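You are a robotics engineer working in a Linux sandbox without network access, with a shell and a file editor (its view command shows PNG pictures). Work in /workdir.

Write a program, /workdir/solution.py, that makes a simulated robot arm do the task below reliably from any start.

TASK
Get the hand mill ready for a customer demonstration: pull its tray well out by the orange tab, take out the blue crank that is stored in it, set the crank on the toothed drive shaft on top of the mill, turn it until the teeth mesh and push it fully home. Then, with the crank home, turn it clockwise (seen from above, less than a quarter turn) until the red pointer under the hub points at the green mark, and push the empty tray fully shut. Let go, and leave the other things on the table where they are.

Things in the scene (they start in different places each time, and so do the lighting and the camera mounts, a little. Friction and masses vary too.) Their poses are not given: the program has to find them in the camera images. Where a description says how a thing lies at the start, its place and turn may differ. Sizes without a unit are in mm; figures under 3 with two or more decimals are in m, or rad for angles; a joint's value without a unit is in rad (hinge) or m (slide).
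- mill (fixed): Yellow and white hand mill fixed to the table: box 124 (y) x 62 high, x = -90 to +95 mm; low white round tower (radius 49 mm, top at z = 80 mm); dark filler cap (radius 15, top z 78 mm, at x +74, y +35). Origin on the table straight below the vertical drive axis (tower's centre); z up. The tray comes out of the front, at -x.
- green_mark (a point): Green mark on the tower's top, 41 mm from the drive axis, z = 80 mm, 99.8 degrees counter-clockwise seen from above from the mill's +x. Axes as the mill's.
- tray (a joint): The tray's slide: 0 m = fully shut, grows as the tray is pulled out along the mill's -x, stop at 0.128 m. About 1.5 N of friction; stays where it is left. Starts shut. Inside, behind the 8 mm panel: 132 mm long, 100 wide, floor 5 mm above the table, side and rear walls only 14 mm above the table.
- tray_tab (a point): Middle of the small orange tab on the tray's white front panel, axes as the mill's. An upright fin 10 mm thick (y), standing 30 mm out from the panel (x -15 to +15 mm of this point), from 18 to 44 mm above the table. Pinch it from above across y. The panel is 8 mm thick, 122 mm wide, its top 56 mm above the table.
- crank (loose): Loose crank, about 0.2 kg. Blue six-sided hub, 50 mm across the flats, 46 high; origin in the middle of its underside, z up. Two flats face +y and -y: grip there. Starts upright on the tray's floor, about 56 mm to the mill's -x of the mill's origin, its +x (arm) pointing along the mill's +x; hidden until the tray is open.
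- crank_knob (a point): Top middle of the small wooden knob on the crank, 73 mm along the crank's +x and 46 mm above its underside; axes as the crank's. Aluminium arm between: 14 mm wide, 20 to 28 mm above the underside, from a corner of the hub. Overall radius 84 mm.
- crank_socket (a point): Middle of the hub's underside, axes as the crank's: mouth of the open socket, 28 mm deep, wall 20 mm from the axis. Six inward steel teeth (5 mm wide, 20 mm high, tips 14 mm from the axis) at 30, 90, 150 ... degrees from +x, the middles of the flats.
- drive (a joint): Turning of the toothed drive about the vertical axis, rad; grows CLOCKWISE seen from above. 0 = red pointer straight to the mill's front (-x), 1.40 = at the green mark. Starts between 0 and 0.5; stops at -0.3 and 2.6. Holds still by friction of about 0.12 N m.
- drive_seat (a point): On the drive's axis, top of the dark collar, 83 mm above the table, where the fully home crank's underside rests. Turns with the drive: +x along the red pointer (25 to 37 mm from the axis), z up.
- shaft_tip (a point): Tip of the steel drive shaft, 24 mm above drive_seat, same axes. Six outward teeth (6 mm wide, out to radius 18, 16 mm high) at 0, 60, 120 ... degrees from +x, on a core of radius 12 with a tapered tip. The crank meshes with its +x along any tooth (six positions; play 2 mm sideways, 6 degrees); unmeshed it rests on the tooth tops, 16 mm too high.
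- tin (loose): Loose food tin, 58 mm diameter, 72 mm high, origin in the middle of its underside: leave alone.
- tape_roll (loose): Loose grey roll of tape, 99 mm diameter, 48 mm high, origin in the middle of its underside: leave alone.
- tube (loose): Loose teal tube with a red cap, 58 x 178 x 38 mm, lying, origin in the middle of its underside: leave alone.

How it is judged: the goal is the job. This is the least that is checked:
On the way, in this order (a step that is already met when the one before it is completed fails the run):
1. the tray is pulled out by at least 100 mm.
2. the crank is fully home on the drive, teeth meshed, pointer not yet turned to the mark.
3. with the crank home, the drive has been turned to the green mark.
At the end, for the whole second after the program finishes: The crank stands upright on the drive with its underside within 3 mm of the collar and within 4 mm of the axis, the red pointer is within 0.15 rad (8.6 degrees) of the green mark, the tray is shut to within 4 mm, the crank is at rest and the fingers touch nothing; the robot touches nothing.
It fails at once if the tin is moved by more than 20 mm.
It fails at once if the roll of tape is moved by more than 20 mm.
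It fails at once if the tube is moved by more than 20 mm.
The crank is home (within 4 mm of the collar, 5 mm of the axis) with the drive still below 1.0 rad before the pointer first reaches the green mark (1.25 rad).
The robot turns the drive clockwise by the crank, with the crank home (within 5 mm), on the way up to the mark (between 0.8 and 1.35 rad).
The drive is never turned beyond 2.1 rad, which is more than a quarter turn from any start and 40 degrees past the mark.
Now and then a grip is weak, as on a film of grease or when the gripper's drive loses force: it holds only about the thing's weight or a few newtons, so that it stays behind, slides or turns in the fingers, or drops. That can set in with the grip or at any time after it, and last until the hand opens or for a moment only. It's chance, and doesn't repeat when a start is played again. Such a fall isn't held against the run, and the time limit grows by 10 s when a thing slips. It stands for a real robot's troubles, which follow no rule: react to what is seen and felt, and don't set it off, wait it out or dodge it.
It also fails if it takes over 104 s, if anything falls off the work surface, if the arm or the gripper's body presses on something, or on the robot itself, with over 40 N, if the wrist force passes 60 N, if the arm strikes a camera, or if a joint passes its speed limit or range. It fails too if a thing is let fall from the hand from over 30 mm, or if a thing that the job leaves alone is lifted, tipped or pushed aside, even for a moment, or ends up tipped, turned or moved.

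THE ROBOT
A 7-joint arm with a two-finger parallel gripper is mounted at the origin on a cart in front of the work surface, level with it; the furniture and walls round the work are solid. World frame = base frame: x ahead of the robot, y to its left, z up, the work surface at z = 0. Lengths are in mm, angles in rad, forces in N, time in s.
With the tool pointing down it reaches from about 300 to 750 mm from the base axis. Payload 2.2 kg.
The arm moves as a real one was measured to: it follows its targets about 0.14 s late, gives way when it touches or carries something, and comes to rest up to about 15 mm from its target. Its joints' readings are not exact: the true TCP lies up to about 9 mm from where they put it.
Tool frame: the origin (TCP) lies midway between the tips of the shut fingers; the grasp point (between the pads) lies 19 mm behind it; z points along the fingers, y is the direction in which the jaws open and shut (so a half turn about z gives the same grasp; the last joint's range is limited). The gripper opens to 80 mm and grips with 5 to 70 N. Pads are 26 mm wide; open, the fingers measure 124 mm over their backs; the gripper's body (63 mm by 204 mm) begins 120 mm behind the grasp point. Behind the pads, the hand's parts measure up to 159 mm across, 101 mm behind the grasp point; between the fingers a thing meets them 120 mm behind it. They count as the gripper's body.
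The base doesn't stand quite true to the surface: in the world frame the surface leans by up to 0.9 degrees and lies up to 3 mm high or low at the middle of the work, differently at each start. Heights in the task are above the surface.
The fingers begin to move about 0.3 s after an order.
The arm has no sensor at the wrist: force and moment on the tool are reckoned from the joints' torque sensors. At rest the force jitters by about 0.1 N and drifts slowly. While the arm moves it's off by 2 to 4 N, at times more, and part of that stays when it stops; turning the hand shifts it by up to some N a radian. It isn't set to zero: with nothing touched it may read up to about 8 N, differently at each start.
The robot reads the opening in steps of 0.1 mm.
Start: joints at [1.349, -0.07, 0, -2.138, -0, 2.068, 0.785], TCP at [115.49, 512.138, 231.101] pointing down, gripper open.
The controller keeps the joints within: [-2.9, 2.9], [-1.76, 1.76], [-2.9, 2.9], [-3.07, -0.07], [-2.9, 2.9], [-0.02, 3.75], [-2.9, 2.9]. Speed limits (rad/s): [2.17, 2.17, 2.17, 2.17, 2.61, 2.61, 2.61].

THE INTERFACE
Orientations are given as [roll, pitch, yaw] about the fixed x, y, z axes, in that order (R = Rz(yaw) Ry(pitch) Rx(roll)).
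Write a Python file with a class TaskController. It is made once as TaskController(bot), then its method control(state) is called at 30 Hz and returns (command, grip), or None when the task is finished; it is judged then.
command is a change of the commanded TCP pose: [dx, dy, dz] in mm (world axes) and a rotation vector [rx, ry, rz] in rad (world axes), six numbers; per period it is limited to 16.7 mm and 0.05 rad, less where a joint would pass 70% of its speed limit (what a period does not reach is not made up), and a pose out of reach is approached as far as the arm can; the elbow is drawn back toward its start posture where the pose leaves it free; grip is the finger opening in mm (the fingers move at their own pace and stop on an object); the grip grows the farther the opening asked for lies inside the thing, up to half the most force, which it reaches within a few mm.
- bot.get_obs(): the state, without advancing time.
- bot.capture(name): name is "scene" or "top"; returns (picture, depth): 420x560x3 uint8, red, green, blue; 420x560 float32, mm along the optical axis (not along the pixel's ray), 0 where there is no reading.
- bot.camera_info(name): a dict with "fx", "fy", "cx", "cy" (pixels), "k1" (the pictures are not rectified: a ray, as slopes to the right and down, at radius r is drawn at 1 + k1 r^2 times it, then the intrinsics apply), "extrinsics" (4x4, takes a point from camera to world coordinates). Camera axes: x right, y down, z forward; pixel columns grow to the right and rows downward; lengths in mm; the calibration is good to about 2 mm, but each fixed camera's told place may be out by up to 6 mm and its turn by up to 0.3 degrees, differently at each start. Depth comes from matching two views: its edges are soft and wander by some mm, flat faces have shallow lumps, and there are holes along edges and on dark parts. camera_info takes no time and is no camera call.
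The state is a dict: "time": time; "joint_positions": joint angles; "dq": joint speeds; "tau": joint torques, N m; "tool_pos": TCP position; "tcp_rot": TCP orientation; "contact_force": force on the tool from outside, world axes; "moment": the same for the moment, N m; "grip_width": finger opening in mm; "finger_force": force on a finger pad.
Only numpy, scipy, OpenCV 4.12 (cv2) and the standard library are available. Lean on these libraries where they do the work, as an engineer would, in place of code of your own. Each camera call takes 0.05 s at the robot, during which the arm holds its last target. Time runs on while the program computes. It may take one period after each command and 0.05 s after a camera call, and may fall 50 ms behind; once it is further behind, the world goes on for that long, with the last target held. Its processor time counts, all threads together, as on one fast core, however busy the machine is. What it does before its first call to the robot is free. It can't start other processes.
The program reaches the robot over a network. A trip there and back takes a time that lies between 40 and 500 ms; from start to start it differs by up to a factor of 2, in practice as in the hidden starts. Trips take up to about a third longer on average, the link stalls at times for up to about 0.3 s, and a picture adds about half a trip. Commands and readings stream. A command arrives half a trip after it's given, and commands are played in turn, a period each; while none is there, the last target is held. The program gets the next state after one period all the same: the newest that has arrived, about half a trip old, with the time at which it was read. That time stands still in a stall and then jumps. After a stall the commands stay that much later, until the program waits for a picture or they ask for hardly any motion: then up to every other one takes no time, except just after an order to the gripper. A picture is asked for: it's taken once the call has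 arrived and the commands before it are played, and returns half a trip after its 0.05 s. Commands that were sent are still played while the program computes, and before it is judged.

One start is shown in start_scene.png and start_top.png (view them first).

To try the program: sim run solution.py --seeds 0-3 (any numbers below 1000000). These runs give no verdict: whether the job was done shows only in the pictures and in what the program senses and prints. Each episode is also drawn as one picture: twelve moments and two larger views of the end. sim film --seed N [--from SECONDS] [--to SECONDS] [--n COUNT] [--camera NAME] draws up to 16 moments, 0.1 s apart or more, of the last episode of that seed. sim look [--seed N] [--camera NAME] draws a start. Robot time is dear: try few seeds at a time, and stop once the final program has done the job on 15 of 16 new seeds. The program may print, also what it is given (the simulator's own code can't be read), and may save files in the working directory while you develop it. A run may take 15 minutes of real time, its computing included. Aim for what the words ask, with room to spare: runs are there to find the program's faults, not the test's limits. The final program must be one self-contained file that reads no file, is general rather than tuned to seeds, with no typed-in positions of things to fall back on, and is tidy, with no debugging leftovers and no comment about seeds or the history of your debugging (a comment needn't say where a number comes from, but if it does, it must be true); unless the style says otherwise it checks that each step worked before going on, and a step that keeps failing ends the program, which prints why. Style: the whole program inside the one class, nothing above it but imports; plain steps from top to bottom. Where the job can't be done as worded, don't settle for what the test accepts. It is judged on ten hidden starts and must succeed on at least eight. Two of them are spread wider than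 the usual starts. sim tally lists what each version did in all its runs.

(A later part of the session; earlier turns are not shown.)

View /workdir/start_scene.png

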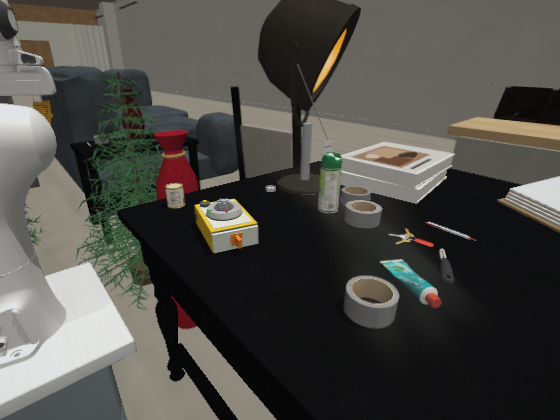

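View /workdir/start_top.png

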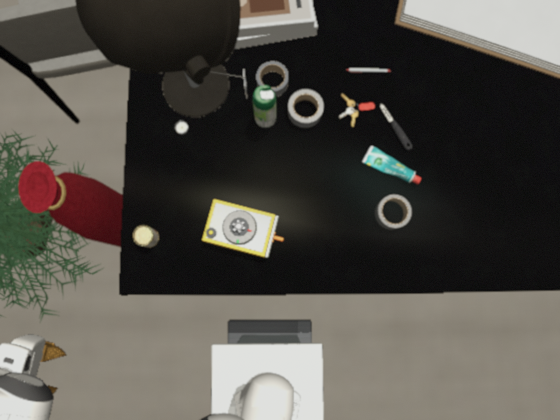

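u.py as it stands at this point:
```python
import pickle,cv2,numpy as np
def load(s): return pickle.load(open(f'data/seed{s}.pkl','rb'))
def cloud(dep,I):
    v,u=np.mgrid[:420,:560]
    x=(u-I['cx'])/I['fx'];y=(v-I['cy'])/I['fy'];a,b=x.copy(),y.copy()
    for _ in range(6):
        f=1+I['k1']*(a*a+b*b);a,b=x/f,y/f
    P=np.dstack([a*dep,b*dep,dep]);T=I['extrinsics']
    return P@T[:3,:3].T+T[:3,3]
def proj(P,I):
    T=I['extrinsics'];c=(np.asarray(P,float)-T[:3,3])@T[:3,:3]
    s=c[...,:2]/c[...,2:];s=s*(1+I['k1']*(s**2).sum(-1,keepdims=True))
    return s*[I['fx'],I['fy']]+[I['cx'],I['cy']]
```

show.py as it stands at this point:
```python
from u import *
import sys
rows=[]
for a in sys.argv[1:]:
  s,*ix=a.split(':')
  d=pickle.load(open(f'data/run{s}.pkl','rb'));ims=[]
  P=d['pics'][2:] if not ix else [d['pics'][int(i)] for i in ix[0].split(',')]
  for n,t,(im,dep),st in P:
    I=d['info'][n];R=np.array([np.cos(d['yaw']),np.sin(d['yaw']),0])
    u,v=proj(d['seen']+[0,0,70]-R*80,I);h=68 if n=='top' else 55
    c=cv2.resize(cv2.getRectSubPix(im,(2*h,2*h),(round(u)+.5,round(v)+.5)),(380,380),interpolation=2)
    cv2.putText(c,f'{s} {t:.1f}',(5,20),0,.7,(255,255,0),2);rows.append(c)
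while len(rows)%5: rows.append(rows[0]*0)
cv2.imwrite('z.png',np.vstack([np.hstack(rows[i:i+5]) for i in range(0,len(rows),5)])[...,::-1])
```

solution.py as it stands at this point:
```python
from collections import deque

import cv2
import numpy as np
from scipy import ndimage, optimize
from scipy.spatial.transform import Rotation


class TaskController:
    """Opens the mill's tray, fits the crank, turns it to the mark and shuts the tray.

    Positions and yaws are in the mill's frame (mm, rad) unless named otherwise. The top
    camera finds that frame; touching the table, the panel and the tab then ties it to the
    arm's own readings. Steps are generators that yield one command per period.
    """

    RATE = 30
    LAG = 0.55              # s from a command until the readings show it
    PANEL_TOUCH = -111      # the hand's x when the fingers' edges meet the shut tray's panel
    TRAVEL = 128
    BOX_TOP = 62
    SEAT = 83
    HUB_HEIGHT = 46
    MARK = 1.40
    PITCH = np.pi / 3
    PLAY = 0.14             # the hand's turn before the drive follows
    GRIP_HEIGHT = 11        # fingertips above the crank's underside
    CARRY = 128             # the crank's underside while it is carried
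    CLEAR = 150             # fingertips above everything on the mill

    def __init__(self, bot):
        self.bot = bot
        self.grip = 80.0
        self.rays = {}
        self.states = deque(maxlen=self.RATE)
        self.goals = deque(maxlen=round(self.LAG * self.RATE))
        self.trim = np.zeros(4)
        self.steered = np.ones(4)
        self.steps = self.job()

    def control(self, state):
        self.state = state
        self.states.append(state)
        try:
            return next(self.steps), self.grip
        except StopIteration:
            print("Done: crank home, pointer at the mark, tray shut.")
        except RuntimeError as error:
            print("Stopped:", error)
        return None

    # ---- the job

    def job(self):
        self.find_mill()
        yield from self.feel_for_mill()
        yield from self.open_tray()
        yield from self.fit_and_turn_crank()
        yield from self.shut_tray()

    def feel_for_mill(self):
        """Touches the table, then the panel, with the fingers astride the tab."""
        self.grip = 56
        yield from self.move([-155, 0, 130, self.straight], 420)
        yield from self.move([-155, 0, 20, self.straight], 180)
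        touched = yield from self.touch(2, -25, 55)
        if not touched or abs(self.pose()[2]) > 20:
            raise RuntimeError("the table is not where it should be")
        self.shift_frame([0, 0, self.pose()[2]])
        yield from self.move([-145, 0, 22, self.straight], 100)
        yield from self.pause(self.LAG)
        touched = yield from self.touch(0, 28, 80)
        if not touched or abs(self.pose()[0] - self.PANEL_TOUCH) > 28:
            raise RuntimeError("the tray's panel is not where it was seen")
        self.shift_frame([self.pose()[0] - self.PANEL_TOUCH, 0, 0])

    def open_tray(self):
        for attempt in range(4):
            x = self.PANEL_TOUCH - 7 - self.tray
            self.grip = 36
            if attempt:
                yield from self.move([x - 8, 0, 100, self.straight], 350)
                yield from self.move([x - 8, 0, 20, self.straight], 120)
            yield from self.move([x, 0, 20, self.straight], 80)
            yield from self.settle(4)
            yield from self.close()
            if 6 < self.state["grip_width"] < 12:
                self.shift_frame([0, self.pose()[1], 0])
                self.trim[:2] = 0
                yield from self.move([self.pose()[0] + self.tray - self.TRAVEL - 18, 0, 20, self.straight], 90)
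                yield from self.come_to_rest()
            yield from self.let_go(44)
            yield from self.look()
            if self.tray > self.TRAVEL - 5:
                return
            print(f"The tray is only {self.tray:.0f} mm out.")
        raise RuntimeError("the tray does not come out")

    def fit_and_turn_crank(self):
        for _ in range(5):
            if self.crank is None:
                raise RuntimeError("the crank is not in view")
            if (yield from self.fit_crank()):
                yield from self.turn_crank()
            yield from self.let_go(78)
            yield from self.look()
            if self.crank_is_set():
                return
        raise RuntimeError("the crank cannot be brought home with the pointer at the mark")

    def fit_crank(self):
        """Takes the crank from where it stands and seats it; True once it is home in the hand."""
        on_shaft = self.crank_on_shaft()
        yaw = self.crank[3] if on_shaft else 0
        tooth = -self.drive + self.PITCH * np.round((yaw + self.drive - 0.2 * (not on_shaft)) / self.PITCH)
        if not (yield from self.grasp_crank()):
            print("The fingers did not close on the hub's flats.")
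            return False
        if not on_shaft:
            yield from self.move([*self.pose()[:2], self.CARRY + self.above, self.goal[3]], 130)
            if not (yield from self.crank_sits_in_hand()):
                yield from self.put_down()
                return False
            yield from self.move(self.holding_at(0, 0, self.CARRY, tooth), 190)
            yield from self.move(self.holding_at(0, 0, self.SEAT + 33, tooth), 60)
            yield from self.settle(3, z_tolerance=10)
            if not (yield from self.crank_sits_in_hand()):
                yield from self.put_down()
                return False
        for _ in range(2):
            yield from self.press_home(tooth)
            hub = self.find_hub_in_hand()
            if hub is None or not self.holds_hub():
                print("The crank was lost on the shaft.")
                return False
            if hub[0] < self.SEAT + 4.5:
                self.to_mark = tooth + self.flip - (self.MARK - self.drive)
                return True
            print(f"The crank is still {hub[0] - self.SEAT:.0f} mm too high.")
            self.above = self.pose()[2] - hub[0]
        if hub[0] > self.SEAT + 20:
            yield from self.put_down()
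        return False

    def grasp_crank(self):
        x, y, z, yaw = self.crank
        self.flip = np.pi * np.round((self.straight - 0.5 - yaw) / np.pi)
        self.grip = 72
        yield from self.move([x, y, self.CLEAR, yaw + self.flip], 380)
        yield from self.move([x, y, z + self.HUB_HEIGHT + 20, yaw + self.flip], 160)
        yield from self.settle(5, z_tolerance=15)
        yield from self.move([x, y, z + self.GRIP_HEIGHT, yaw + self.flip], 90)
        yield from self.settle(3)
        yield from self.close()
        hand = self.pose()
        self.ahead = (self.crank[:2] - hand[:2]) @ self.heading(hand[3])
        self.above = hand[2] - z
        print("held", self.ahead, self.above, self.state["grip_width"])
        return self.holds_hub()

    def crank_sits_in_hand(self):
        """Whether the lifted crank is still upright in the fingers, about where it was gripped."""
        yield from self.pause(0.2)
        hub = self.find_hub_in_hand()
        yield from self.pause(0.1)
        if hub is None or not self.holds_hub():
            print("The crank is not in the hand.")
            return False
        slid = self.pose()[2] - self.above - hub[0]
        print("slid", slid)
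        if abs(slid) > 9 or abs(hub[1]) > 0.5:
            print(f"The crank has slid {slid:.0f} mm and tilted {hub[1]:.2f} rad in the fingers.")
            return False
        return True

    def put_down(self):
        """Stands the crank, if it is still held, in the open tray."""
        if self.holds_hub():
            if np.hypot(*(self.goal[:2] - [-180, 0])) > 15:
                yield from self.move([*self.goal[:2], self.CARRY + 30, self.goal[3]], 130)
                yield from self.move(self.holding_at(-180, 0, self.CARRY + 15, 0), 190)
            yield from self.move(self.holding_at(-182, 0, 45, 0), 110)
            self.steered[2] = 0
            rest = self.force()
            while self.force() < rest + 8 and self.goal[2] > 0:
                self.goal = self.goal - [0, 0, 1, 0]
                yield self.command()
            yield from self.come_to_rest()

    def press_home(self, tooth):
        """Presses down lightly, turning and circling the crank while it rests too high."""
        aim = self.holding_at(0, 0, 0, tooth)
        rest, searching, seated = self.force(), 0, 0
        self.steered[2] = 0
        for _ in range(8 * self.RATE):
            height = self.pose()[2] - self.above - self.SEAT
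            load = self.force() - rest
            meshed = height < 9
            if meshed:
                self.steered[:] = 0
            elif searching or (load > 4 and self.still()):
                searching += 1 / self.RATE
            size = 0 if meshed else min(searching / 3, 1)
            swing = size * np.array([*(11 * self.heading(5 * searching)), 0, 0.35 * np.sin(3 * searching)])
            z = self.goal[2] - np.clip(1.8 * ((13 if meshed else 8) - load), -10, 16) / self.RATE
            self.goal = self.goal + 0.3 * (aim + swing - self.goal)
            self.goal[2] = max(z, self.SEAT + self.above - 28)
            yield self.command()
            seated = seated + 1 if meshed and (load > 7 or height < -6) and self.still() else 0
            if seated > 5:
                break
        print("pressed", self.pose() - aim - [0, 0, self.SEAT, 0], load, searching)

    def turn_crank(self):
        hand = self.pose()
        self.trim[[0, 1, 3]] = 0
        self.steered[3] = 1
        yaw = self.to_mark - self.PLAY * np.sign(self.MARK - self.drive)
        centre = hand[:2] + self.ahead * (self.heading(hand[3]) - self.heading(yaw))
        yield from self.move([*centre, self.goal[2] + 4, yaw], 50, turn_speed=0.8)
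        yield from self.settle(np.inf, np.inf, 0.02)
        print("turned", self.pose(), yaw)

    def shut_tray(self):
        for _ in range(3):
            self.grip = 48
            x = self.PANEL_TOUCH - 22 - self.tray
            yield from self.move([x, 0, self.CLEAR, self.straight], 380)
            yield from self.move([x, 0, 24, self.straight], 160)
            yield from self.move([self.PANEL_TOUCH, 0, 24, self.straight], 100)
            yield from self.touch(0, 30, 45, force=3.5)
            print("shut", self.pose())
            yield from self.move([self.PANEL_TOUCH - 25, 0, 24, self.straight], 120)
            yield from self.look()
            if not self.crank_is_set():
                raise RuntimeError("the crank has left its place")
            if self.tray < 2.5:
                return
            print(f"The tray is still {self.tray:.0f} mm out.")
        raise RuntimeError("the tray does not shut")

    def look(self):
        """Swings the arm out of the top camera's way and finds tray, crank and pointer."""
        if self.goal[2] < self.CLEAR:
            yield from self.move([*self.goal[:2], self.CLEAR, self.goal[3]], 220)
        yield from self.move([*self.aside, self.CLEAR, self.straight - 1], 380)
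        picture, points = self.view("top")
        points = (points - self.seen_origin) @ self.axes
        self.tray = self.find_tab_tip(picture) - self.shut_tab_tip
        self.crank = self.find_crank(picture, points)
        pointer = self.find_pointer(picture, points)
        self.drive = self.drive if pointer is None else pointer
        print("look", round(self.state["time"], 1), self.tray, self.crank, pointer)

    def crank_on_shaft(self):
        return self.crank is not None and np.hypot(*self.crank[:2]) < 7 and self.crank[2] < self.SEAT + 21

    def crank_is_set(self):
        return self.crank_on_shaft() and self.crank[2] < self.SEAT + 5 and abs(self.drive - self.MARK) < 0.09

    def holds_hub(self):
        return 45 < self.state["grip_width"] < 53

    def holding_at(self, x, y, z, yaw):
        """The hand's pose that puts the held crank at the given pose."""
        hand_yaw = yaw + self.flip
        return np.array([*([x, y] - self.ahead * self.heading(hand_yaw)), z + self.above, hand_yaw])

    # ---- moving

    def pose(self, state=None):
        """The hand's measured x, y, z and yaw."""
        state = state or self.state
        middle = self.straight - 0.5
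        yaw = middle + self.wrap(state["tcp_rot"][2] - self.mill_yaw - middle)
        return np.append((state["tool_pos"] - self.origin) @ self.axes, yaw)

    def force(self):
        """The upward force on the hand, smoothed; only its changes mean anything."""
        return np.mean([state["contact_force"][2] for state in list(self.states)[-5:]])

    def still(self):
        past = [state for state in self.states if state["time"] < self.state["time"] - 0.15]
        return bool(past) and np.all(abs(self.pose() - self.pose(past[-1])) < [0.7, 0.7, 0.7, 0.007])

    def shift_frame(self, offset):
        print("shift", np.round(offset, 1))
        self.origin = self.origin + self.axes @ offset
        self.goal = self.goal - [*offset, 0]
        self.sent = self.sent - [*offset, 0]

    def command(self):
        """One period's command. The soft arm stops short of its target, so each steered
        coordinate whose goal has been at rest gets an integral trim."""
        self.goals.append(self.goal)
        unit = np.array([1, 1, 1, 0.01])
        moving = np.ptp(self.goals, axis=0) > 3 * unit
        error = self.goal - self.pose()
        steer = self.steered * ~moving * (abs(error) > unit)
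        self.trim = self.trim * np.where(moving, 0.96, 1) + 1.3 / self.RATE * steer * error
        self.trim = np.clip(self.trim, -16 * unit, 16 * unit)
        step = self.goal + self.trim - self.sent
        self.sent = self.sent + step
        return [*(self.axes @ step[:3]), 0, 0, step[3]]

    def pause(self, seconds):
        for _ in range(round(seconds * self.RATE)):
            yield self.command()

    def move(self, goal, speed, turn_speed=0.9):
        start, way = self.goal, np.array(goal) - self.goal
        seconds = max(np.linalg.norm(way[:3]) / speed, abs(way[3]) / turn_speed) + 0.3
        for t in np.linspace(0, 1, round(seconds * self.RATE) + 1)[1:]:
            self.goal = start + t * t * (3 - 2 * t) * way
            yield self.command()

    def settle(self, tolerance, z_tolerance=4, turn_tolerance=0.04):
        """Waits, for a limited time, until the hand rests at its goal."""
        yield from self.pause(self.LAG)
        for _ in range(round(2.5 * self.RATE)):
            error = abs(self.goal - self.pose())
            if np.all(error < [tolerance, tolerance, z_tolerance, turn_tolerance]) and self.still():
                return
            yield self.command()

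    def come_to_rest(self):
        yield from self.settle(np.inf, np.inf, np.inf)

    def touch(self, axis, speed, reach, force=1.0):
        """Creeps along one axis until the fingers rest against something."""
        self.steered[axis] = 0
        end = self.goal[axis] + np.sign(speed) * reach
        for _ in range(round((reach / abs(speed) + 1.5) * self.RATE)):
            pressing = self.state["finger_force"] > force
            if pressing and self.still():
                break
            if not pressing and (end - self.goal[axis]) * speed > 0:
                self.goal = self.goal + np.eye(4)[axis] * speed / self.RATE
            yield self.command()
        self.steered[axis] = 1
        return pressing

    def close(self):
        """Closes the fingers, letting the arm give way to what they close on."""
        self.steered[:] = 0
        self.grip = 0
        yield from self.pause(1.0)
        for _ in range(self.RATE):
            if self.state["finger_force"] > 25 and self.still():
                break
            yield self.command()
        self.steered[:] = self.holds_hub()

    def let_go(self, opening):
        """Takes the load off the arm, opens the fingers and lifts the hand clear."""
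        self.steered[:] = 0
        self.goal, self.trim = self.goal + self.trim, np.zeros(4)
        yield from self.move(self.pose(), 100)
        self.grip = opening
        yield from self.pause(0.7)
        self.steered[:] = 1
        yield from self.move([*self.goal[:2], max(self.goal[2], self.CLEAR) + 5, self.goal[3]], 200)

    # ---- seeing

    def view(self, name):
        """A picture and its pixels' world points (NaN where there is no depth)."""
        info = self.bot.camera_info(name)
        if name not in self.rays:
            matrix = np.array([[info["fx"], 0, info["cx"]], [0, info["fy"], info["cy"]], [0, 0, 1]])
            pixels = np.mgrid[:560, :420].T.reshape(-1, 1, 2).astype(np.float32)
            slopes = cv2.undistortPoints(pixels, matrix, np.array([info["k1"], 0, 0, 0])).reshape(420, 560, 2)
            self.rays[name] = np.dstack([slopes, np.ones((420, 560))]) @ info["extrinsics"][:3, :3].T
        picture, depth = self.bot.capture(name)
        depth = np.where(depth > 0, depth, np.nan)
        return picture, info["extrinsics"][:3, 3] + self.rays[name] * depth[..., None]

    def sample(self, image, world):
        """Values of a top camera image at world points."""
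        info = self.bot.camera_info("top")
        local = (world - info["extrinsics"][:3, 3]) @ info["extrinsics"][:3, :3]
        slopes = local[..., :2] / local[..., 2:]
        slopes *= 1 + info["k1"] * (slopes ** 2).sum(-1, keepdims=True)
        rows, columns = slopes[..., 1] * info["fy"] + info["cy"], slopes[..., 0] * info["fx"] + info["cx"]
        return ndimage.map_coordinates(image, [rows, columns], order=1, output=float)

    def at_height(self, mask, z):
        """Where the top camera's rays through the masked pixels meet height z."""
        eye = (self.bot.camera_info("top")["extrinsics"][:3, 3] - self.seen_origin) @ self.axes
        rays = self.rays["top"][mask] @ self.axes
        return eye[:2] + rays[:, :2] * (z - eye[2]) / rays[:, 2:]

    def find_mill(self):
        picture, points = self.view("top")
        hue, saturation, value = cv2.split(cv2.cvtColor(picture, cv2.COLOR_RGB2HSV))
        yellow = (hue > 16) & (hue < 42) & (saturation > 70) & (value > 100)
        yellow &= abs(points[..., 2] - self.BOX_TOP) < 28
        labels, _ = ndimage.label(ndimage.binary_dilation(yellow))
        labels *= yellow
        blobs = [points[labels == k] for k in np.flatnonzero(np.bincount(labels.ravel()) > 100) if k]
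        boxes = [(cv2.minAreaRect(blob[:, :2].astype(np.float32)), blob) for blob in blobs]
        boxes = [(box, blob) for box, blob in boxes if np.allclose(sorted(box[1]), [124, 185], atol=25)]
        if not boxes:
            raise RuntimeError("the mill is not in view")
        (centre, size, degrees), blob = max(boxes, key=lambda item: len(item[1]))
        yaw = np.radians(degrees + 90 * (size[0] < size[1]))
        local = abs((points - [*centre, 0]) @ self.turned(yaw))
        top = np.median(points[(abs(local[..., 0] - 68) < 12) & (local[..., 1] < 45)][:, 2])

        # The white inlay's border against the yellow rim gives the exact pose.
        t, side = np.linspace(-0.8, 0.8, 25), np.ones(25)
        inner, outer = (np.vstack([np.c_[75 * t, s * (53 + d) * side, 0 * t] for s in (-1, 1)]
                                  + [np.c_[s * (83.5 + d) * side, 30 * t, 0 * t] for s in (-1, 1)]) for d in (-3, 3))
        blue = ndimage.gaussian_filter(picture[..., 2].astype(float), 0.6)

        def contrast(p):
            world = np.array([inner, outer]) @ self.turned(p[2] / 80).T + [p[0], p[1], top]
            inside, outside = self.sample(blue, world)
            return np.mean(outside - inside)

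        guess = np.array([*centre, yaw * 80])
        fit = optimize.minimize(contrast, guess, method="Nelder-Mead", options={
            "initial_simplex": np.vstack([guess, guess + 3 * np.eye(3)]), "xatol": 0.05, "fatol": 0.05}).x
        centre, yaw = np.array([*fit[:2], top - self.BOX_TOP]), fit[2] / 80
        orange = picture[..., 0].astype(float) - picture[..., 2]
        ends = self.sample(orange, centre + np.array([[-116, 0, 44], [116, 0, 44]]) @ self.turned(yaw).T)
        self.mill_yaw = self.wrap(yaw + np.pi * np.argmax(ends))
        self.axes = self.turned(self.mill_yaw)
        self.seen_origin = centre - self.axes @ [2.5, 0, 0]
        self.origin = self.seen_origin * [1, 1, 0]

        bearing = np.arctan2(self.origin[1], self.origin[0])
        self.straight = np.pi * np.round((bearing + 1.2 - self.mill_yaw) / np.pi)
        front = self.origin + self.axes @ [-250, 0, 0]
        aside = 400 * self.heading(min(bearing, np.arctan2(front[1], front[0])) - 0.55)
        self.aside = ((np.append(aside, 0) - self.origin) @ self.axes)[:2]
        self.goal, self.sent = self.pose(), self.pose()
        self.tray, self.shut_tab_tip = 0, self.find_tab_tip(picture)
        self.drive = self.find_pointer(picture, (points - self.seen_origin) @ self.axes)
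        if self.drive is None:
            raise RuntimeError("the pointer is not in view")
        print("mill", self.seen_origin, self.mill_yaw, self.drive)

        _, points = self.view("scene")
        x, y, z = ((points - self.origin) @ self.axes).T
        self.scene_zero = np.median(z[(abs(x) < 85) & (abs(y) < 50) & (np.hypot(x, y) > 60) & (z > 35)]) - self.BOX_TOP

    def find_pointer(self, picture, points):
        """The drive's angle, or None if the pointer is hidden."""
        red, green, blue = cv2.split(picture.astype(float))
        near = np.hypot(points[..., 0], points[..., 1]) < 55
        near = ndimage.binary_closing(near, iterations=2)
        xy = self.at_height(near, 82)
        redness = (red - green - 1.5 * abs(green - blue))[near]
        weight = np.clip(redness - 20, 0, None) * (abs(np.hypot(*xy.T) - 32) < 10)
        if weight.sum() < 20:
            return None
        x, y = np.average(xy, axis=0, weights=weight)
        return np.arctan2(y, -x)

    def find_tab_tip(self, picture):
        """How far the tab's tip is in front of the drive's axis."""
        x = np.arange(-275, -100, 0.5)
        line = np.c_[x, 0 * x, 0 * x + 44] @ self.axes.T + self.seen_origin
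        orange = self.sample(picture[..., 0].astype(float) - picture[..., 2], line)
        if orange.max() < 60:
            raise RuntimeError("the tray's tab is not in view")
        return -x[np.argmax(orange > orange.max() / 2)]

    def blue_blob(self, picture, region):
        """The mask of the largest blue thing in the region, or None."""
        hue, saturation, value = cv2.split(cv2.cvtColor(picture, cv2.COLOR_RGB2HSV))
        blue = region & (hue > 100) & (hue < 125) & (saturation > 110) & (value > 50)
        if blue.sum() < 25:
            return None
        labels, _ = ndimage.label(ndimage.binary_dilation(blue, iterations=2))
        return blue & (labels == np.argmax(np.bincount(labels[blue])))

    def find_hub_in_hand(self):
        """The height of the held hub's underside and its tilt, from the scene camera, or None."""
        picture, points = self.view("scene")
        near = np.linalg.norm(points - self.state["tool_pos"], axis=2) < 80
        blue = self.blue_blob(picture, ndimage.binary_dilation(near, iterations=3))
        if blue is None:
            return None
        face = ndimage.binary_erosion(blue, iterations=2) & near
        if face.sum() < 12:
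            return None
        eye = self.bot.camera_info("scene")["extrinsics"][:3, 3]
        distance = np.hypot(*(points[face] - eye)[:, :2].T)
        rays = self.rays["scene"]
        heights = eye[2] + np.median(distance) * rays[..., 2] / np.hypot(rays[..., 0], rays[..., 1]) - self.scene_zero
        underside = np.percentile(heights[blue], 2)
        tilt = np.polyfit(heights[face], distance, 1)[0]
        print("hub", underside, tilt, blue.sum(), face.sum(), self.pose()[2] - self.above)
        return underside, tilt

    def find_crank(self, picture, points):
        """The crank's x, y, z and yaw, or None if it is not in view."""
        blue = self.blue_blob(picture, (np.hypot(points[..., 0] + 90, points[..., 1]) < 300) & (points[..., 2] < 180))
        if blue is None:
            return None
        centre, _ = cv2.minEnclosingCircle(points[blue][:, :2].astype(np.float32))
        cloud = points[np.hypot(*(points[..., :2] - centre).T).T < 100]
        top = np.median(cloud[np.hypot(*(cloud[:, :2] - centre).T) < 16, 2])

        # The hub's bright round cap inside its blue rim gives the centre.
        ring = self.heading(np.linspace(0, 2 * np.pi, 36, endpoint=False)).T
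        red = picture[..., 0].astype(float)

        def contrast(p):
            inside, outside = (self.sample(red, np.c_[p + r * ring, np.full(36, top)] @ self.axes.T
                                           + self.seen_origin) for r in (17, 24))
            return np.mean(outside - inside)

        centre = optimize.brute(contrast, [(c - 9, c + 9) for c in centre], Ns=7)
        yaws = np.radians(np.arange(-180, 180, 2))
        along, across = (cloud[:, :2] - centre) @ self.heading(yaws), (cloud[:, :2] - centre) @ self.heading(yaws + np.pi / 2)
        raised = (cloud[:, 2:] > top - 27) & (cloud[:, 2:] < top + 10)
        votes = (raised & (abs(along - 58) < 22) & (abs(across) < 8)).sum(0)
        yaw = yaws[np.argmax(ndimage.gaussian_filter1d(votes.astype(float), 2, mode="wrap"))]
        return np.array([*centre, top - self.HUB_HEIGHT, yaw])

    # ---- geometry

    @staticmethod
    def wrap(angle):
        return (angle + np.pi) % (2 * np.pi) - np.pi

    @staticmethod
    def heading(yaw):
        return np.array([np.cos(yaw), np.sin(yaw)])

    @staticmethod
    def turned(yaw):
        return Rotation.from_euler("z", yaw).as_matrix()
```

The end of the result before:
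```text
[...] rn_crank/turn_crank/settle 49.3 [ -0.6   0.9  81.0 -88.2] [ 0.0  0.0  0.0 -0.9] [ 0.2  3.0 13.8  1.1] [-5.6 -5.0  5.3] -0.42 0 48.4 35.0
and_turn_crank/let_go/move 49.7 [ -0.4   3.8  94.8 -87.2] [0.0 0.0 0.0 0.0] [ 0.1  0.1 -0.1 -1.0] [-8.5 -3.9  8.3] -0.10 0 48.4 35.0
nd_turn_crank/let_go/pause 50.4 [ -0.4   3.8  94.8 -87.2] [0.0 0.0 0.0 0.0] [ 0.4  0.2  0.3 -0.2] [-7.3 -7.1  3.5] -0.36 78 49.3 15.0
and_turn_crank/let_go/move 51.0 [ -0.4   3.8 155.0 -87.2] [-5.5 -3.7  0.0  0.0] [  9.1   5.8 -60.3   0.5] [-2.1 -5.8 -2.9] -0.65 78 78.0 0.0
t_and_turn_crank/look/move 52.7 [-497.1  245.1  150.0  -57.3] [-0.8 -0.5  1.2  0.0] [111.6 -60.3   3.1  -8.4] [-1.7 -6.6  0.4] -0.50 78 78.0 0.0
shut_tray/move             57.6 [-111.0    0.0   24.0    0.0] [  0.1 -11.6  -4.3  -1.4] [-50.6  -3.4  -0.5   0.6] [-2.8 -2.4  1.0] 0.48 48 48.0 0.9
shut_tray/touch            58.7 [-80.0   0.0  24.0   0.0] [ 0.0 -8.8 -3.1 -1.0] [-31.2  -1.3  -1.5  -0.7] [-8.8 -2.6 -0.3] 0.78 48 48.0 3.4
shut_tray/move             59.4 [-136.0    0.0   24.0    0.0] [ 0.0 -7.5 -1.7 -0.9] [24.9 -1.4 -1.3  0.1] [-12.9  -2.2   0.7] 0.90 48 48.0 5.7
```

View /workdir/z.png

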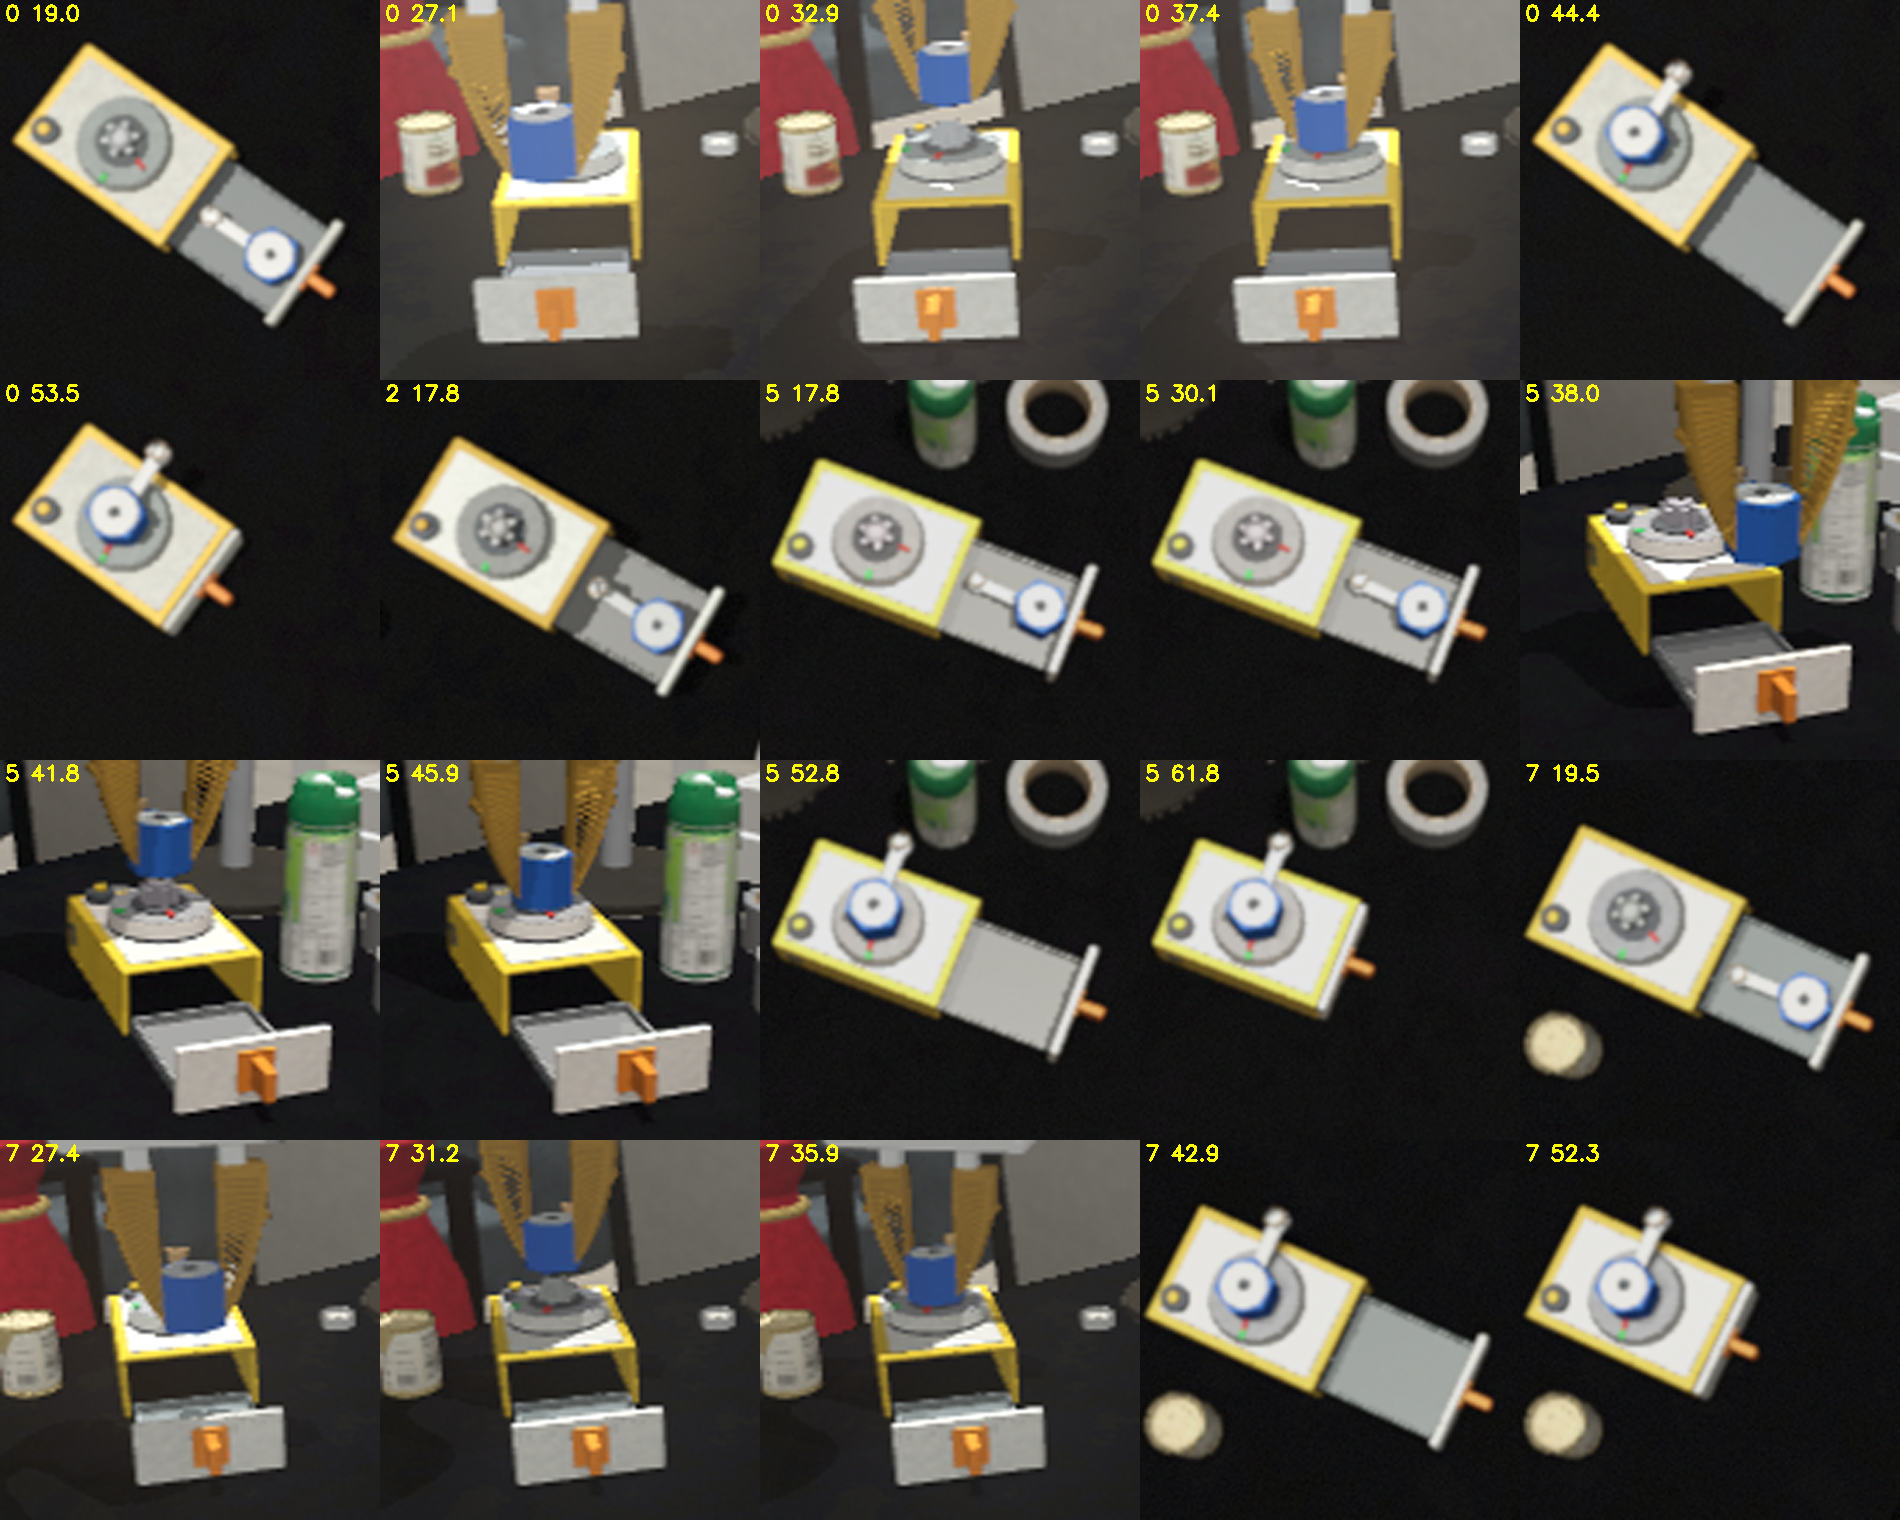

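```bash
cd /workdir; python3 - <<'E'
import re
s=open('solution.py').read()
def rep(a,b,n=1):
    global s
    assert s.count(a)>=1,a
    s=s.replace(a,b)
rep("LAG = 0.55 ","LAG = 0.7  ")
rep("    BOX_TOP = 62\n","    TRAY_FLOOR = 5\n    BOX_TOP = 62\n")
rep("PLAY = 0.14 ","PLAY = 0.16 ")
rep("self.straight - 1]","-1]"); rep(", self.straight]",", 0]")
rep('''        middle = self.straight - 0.5
        yaw = middle + self.wrap(state["tcp_rot"][2] - self.mill_yaw - middle)
''','''        yaw = self.wrap(state["tcp_rot"][2] - self.straight)
''')
rep('"""The hand\'s measured x, y, z and yaw."""','"""The hand\'s measured x, y, z and yaw; at yaw 0 the jaws shut along y."""')
rep("self.mill_yaw = self.wrap(yaw + np.pi * np.argmax(ends))\n        self.axes = self.turned(self.mill_yaw)","self.axes = self.turned(yaw + np.pi * np.argmax(ends))")
rep("self.straight = np.pi * np.round((bearing + 1.2 - self.mill_yaw) / np.pi)","self.straight = yaw + np.pi * np.round((bearing + 1.2 - yaw) / np.pi)")
rep("self.mill_yaw","self.straight")
rep("                self.trim[:2] = 0\n","")
rep("        self.trim[[0, 1, 3]] = 0\n","")
rep("self.TRAVEL - 18, 0","self.TRAVEL - 20, 0")
rep("self.tray > self.TRAVEL - 5","self.tray > self.TRAVEL - 6")
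rep('''        self.goal, self.trim = self.goal + self.trim, np.zeros(4)
        yield from self.move(self.pose(), 100)
''','''        yield from self.move([*self.goal[:2], max(self.goal[2], self.pose()[2]), self.goal[3]], 100)
''')
rep("Takes the load off the arm, opens","Stops pressing down, opens")
rep("0.96, 1) + 1.3 /","0.98, 1) + 1.1 /"); rep("-16 * unit, 16 * unit","-25 * unit, 25 * unit")
rep('''        yaw = self.crank[3] if on_shaft else 0
        tooth = -self.drive + self.PITCH * np.round((yaw + self.drive - 0.2 * (not on_shaft)) / self.PITCH)
''','')
rep('''        if not on_shaft:
            yield from self.move([*self.pose()''','''        # The hand's yaw at which the teeth mesh, chosen so that the arm leaves the pointer in view.
        index = np.round((self.goal[3] + self.drive) / self.PITCH) if on_shaft else self.reversed
        tooth = index * self.PITCH - self.drive
        if not on_shaft:
            yield from self.move([*self.pose()''')
rep("tooth + self.flip - (self.MARK - self.drive)","index * self.PITCH - self.MARK")
rep("        self.flip = np.pi * np.round((self.straight - 0.5 - yaw) / np.pi)\n","        half_turns = round((yaw + 0.5) / np.pi)\n        yaw, self.reversed = yaw - np.pi * half_turns, half_turns % 2\n")
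rep('''        """The hand's pose that puts the held crank at the given pose."""
        hand_yaw = yaw + self.flip
        return np.array([*([x, y] - self.ahead * self.heading(hand_yaw)), z + self.above, hand_yaw])''','''        """The hand's pose, at that yaw, that puts the held hub's underside at x, y, z."""
        return np.array([*([x, y] - self.ahead * self.heading(yaw)), z + self.above, yaw])''')
rep("yaw + self.flip","yaw")
rep('''            if np.hypot(*(self.goal[:2] - [-180, 0])) > 15:''','''            x = -127 if self.reversed else -181
            if np.hypot(*(self.goal[:2] - [x, 0])) > 15 or abs(self.goal[3]) > 0.2:''')
rep("holding_at(-180,","holding_at(x,");rep("holding_at(-182,","holding_at(x,")
rep("self.SEAT + 4.5","self.SEAT + 4")
rep("np.percentile(heights[blue], 2)","np.percentile(heights[blue], 2) - 2")
rep("abs(hub[1]) > 0.5","abs(hub[1]) > 0.22")
rep("orange > orange.max() / 2","orange > 0.7 * np.percentile(orange, 92)")
a=s.index("    def blue_blob");b=s.index("    def find_hub_in_hand")
s=s[:a]+'''    def blue_blob(self, picture, region, contrast):
        """The mask of the largest blue thing in the region, or None."""
        red, green, blue = cv2.split(picture.astype(int))
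        mask = region & (blue - red > contrast) & (blue - green > contrast / 2)
        if mask.sum() < 20:
            return None
        labels, _ = ndimage.label(ndimage.binary_dilation(mask, iterations=3))
        return mask & (labels == np.argmax(np.bincount(labels[mask])))

'''+s[b:]
rep("iterations=3))\n        if blue","iterations=3), 40)\n        if blue")
a=s.index("    def find_crank(");b=s.index("    # ---- geometry")
s=s[:a]+'''    def find_crank(self, picture, points):
        """The crank's x, y, z and yaw, or None if it is not in view."""
        blue = self.blue_blob(picture, (np.hypot(points[..., 0] + 90, points[..., 1]) < 300) & (points[..., 2] < 180), 30)
        if blue is None:
            return None
        centre, _ = cv2.minEnclosingCircle(points[blue][:, :2].astype(np.float32))
        distance = np.linalg.norm(points[..., :2] - centre, axis=2)
        top = np.median(points[distance < 16, 2]) + 2
        if top < 62 and -90 - self.tray < centre[0] < -90 and abs(centre[1]) < 30:
            top = self.TRAY_FLOOR + self.HUB_HEIGHT

        # The hub's bright cap, with its dark dot and blue rim, gives the centre.
        red = picture[..., 0].astype(float)
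        rings = np.multiply.outer([2, 12, 19, 26], self.heading(np.radians(np.arange(0, 360, 10))).T)

        def brightness(p):
            local = np.dstack([p + rings, np.full(rings.shape[:2], top)])
            return self.sample(red, local @ self.axes.T + self.seen_origin).mean(1)

        centre = optimize.brute(lambda p: brightness(p) @ [1, -1, -1, 1], [(c - 9, c + 9) for c in centre], Ns=7)
        print("rings", brightness(centre))

        # The arm is the narrow ridge that leaves the hub; the orange tab must not count.
        cloud = points[(distance < 100) & (red - picture[..., 2] < 55)] - [*centre, top]
        cloud = cloud[(cloud[:, 2] > -28) & (cloud[:, 2] < 8), :2]
        yaws = np.radians(np.arange(-180, 180, 2))
        along, across = cloud @ self.heading(yaws), abs(cloud @ self.heading(yaws + np.pi / 2))
        votes = ((abs(along - 62) < 22) * ((across < 9) - 0.5 * (abs(across - 23) < 9))).sum(0)
        yaw = yaws[np.argmax(ndimage.gaussian_filter1d(votes, 2, mode="wrap"))]
        return np.array([*centre, top - self.HUB_HEIGHT, yaw])

'''+s[b:]
open('solution.py','w').write(s)
E
sed -i 's/yaw=s.mill_yaw/yaw=s.straight/' wrap.txt
cat > off.py <<'E'
from u import *
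import solution,sys
np.set_printoptions(precision=2,suppress=True)
for s in sys.argv[1:]:
    d=pickle.load(open(f'data/run{s}.pkl','rb'))
    class B:
        def camera_info(s,n):return d['info'][n]
        def capture(s,n):return d['pics'][s.k][2] if d['pics'][s.k][0]==n else d['pics'][1][2]
    b=B();b.k=0;c=solution.TaskController(b);c.state=d['pics'][0][3];c.find_mill();c.origin=d['origin'];c.above=11
    for b.k,(n,t,_,st) in enumerate(d['pics']):
        c.state=st
        if n=='top':
            p,P=c.view('top');P=(P-c.seen_origin)@c.axes;c.tray=c.find_tab_tip(p)-c.shut_tab_tip
            g=c.find_pointer(p[...,[1,0,2]],P)
            r,gr,bl=cv2.split(p.astype(float));m=(np.hypot(P[...,0],P[...,1])<55)&(gr-r>25);x,y=np.average(c.at_height(m,80),axis=0,weights=(gr-r-25)[m])
            print(s,n,round(t,1),c.tray,c.find_crank(p,P),c.find_pointer(p,P),'green',np.array([np.arctan2(y,-x),np.hypot(x,y)]))
        elif b.k>1: c.find_hub_in_hand()
E
python3 off.py 0 1 2 5 7 2>&1
```

```text
numpy/_core/fromnumeric.py:3860: RuntimeWarning: Mean of empty slice.
  return _methods._mean(a, axis=axis, dtype=dtype,
numpy/_core/_methods.py:144: RuntimeWarning: invalid value encountered in scalar divide
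  ret = ret.dtype.type(ret / rcount)
mill [575.16 191.41   6.21] 0.9588844662364059 0.2673553104606158
0 top 0.0 0.0 None 0.2673553104606158 green [ 1.4  40.77]
rings [133.72 240.47 236.39 118.56]
0 top 19.0 127.0 [-184.87    4.88    5.      0.  ] 0.26787589732396383 green [ 1.4  40.78]
hub 123.52257464434973 0.0664722747272137 262 127 76.86980588822307
hub 122.0666295612503 0.05977826441349533 208 107 111.8333767758012
hub 81.12715512396403 0.08125041525145119 206 107 74.97551968915609
rings [126.62 237.95 233.82 118.05]
0 top 44.4 127.0 [-1.95 -0.13 84.72 -1.47] 1.3752710792245506 green [ 1.23 25.18]
rings [126.51 237.95 233.95 118.68]
0 top 53.5 0.0 [-1.14 -0.32 81.53 -1.5 ] 1.3730903959321898 green [ 1.23 25.55]
mill [534.01  80.11  -0.01] 1.7064152643990398 0.2662492204814188
1 top 0.0 0.0 None 0.2662492204814188 green [ 1.4  40.35]
rings [118.68 210.53 205.15 100.9 ]
1 top 17.9 127.5 [-185.54   -0.37    5.     -0.03] 0.2666386262980423 green [ 1.4  40.31]
Traceback (most recent call last):
  File "/workdir/off.py", line 17, in <module>
    elif b.k>1: c.find_hub_in_hand()
                ~~~~~~~~~~~~~~~~~~^^
  File "/workdir/solution.py", line 492, in find_hub_in_hand
    tilt = np.polyfit(heights[face], distance, 1)[0]
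           ~~~~~~~~~~^^^^^^^^^^^^^^^^^^^^^^^^^^^^
numpy.linalg.LinAlgError: SVD did not converge in Linear Least Squares
 ** On entry to DLASCL parameter number  4 had an illegal value
 ** On entry to DLASCL parameter number  4 had an illegal value
 ** On entry to DLASCL parameter number  4 had an illegal value
 ** On entry to DLASCL parameter number  4 had an illegal value
 ** On entry to DLASCL parameter number  5 had an illegal value
 ** On entry to DLASCL parameter number  4 had an illegal value
```

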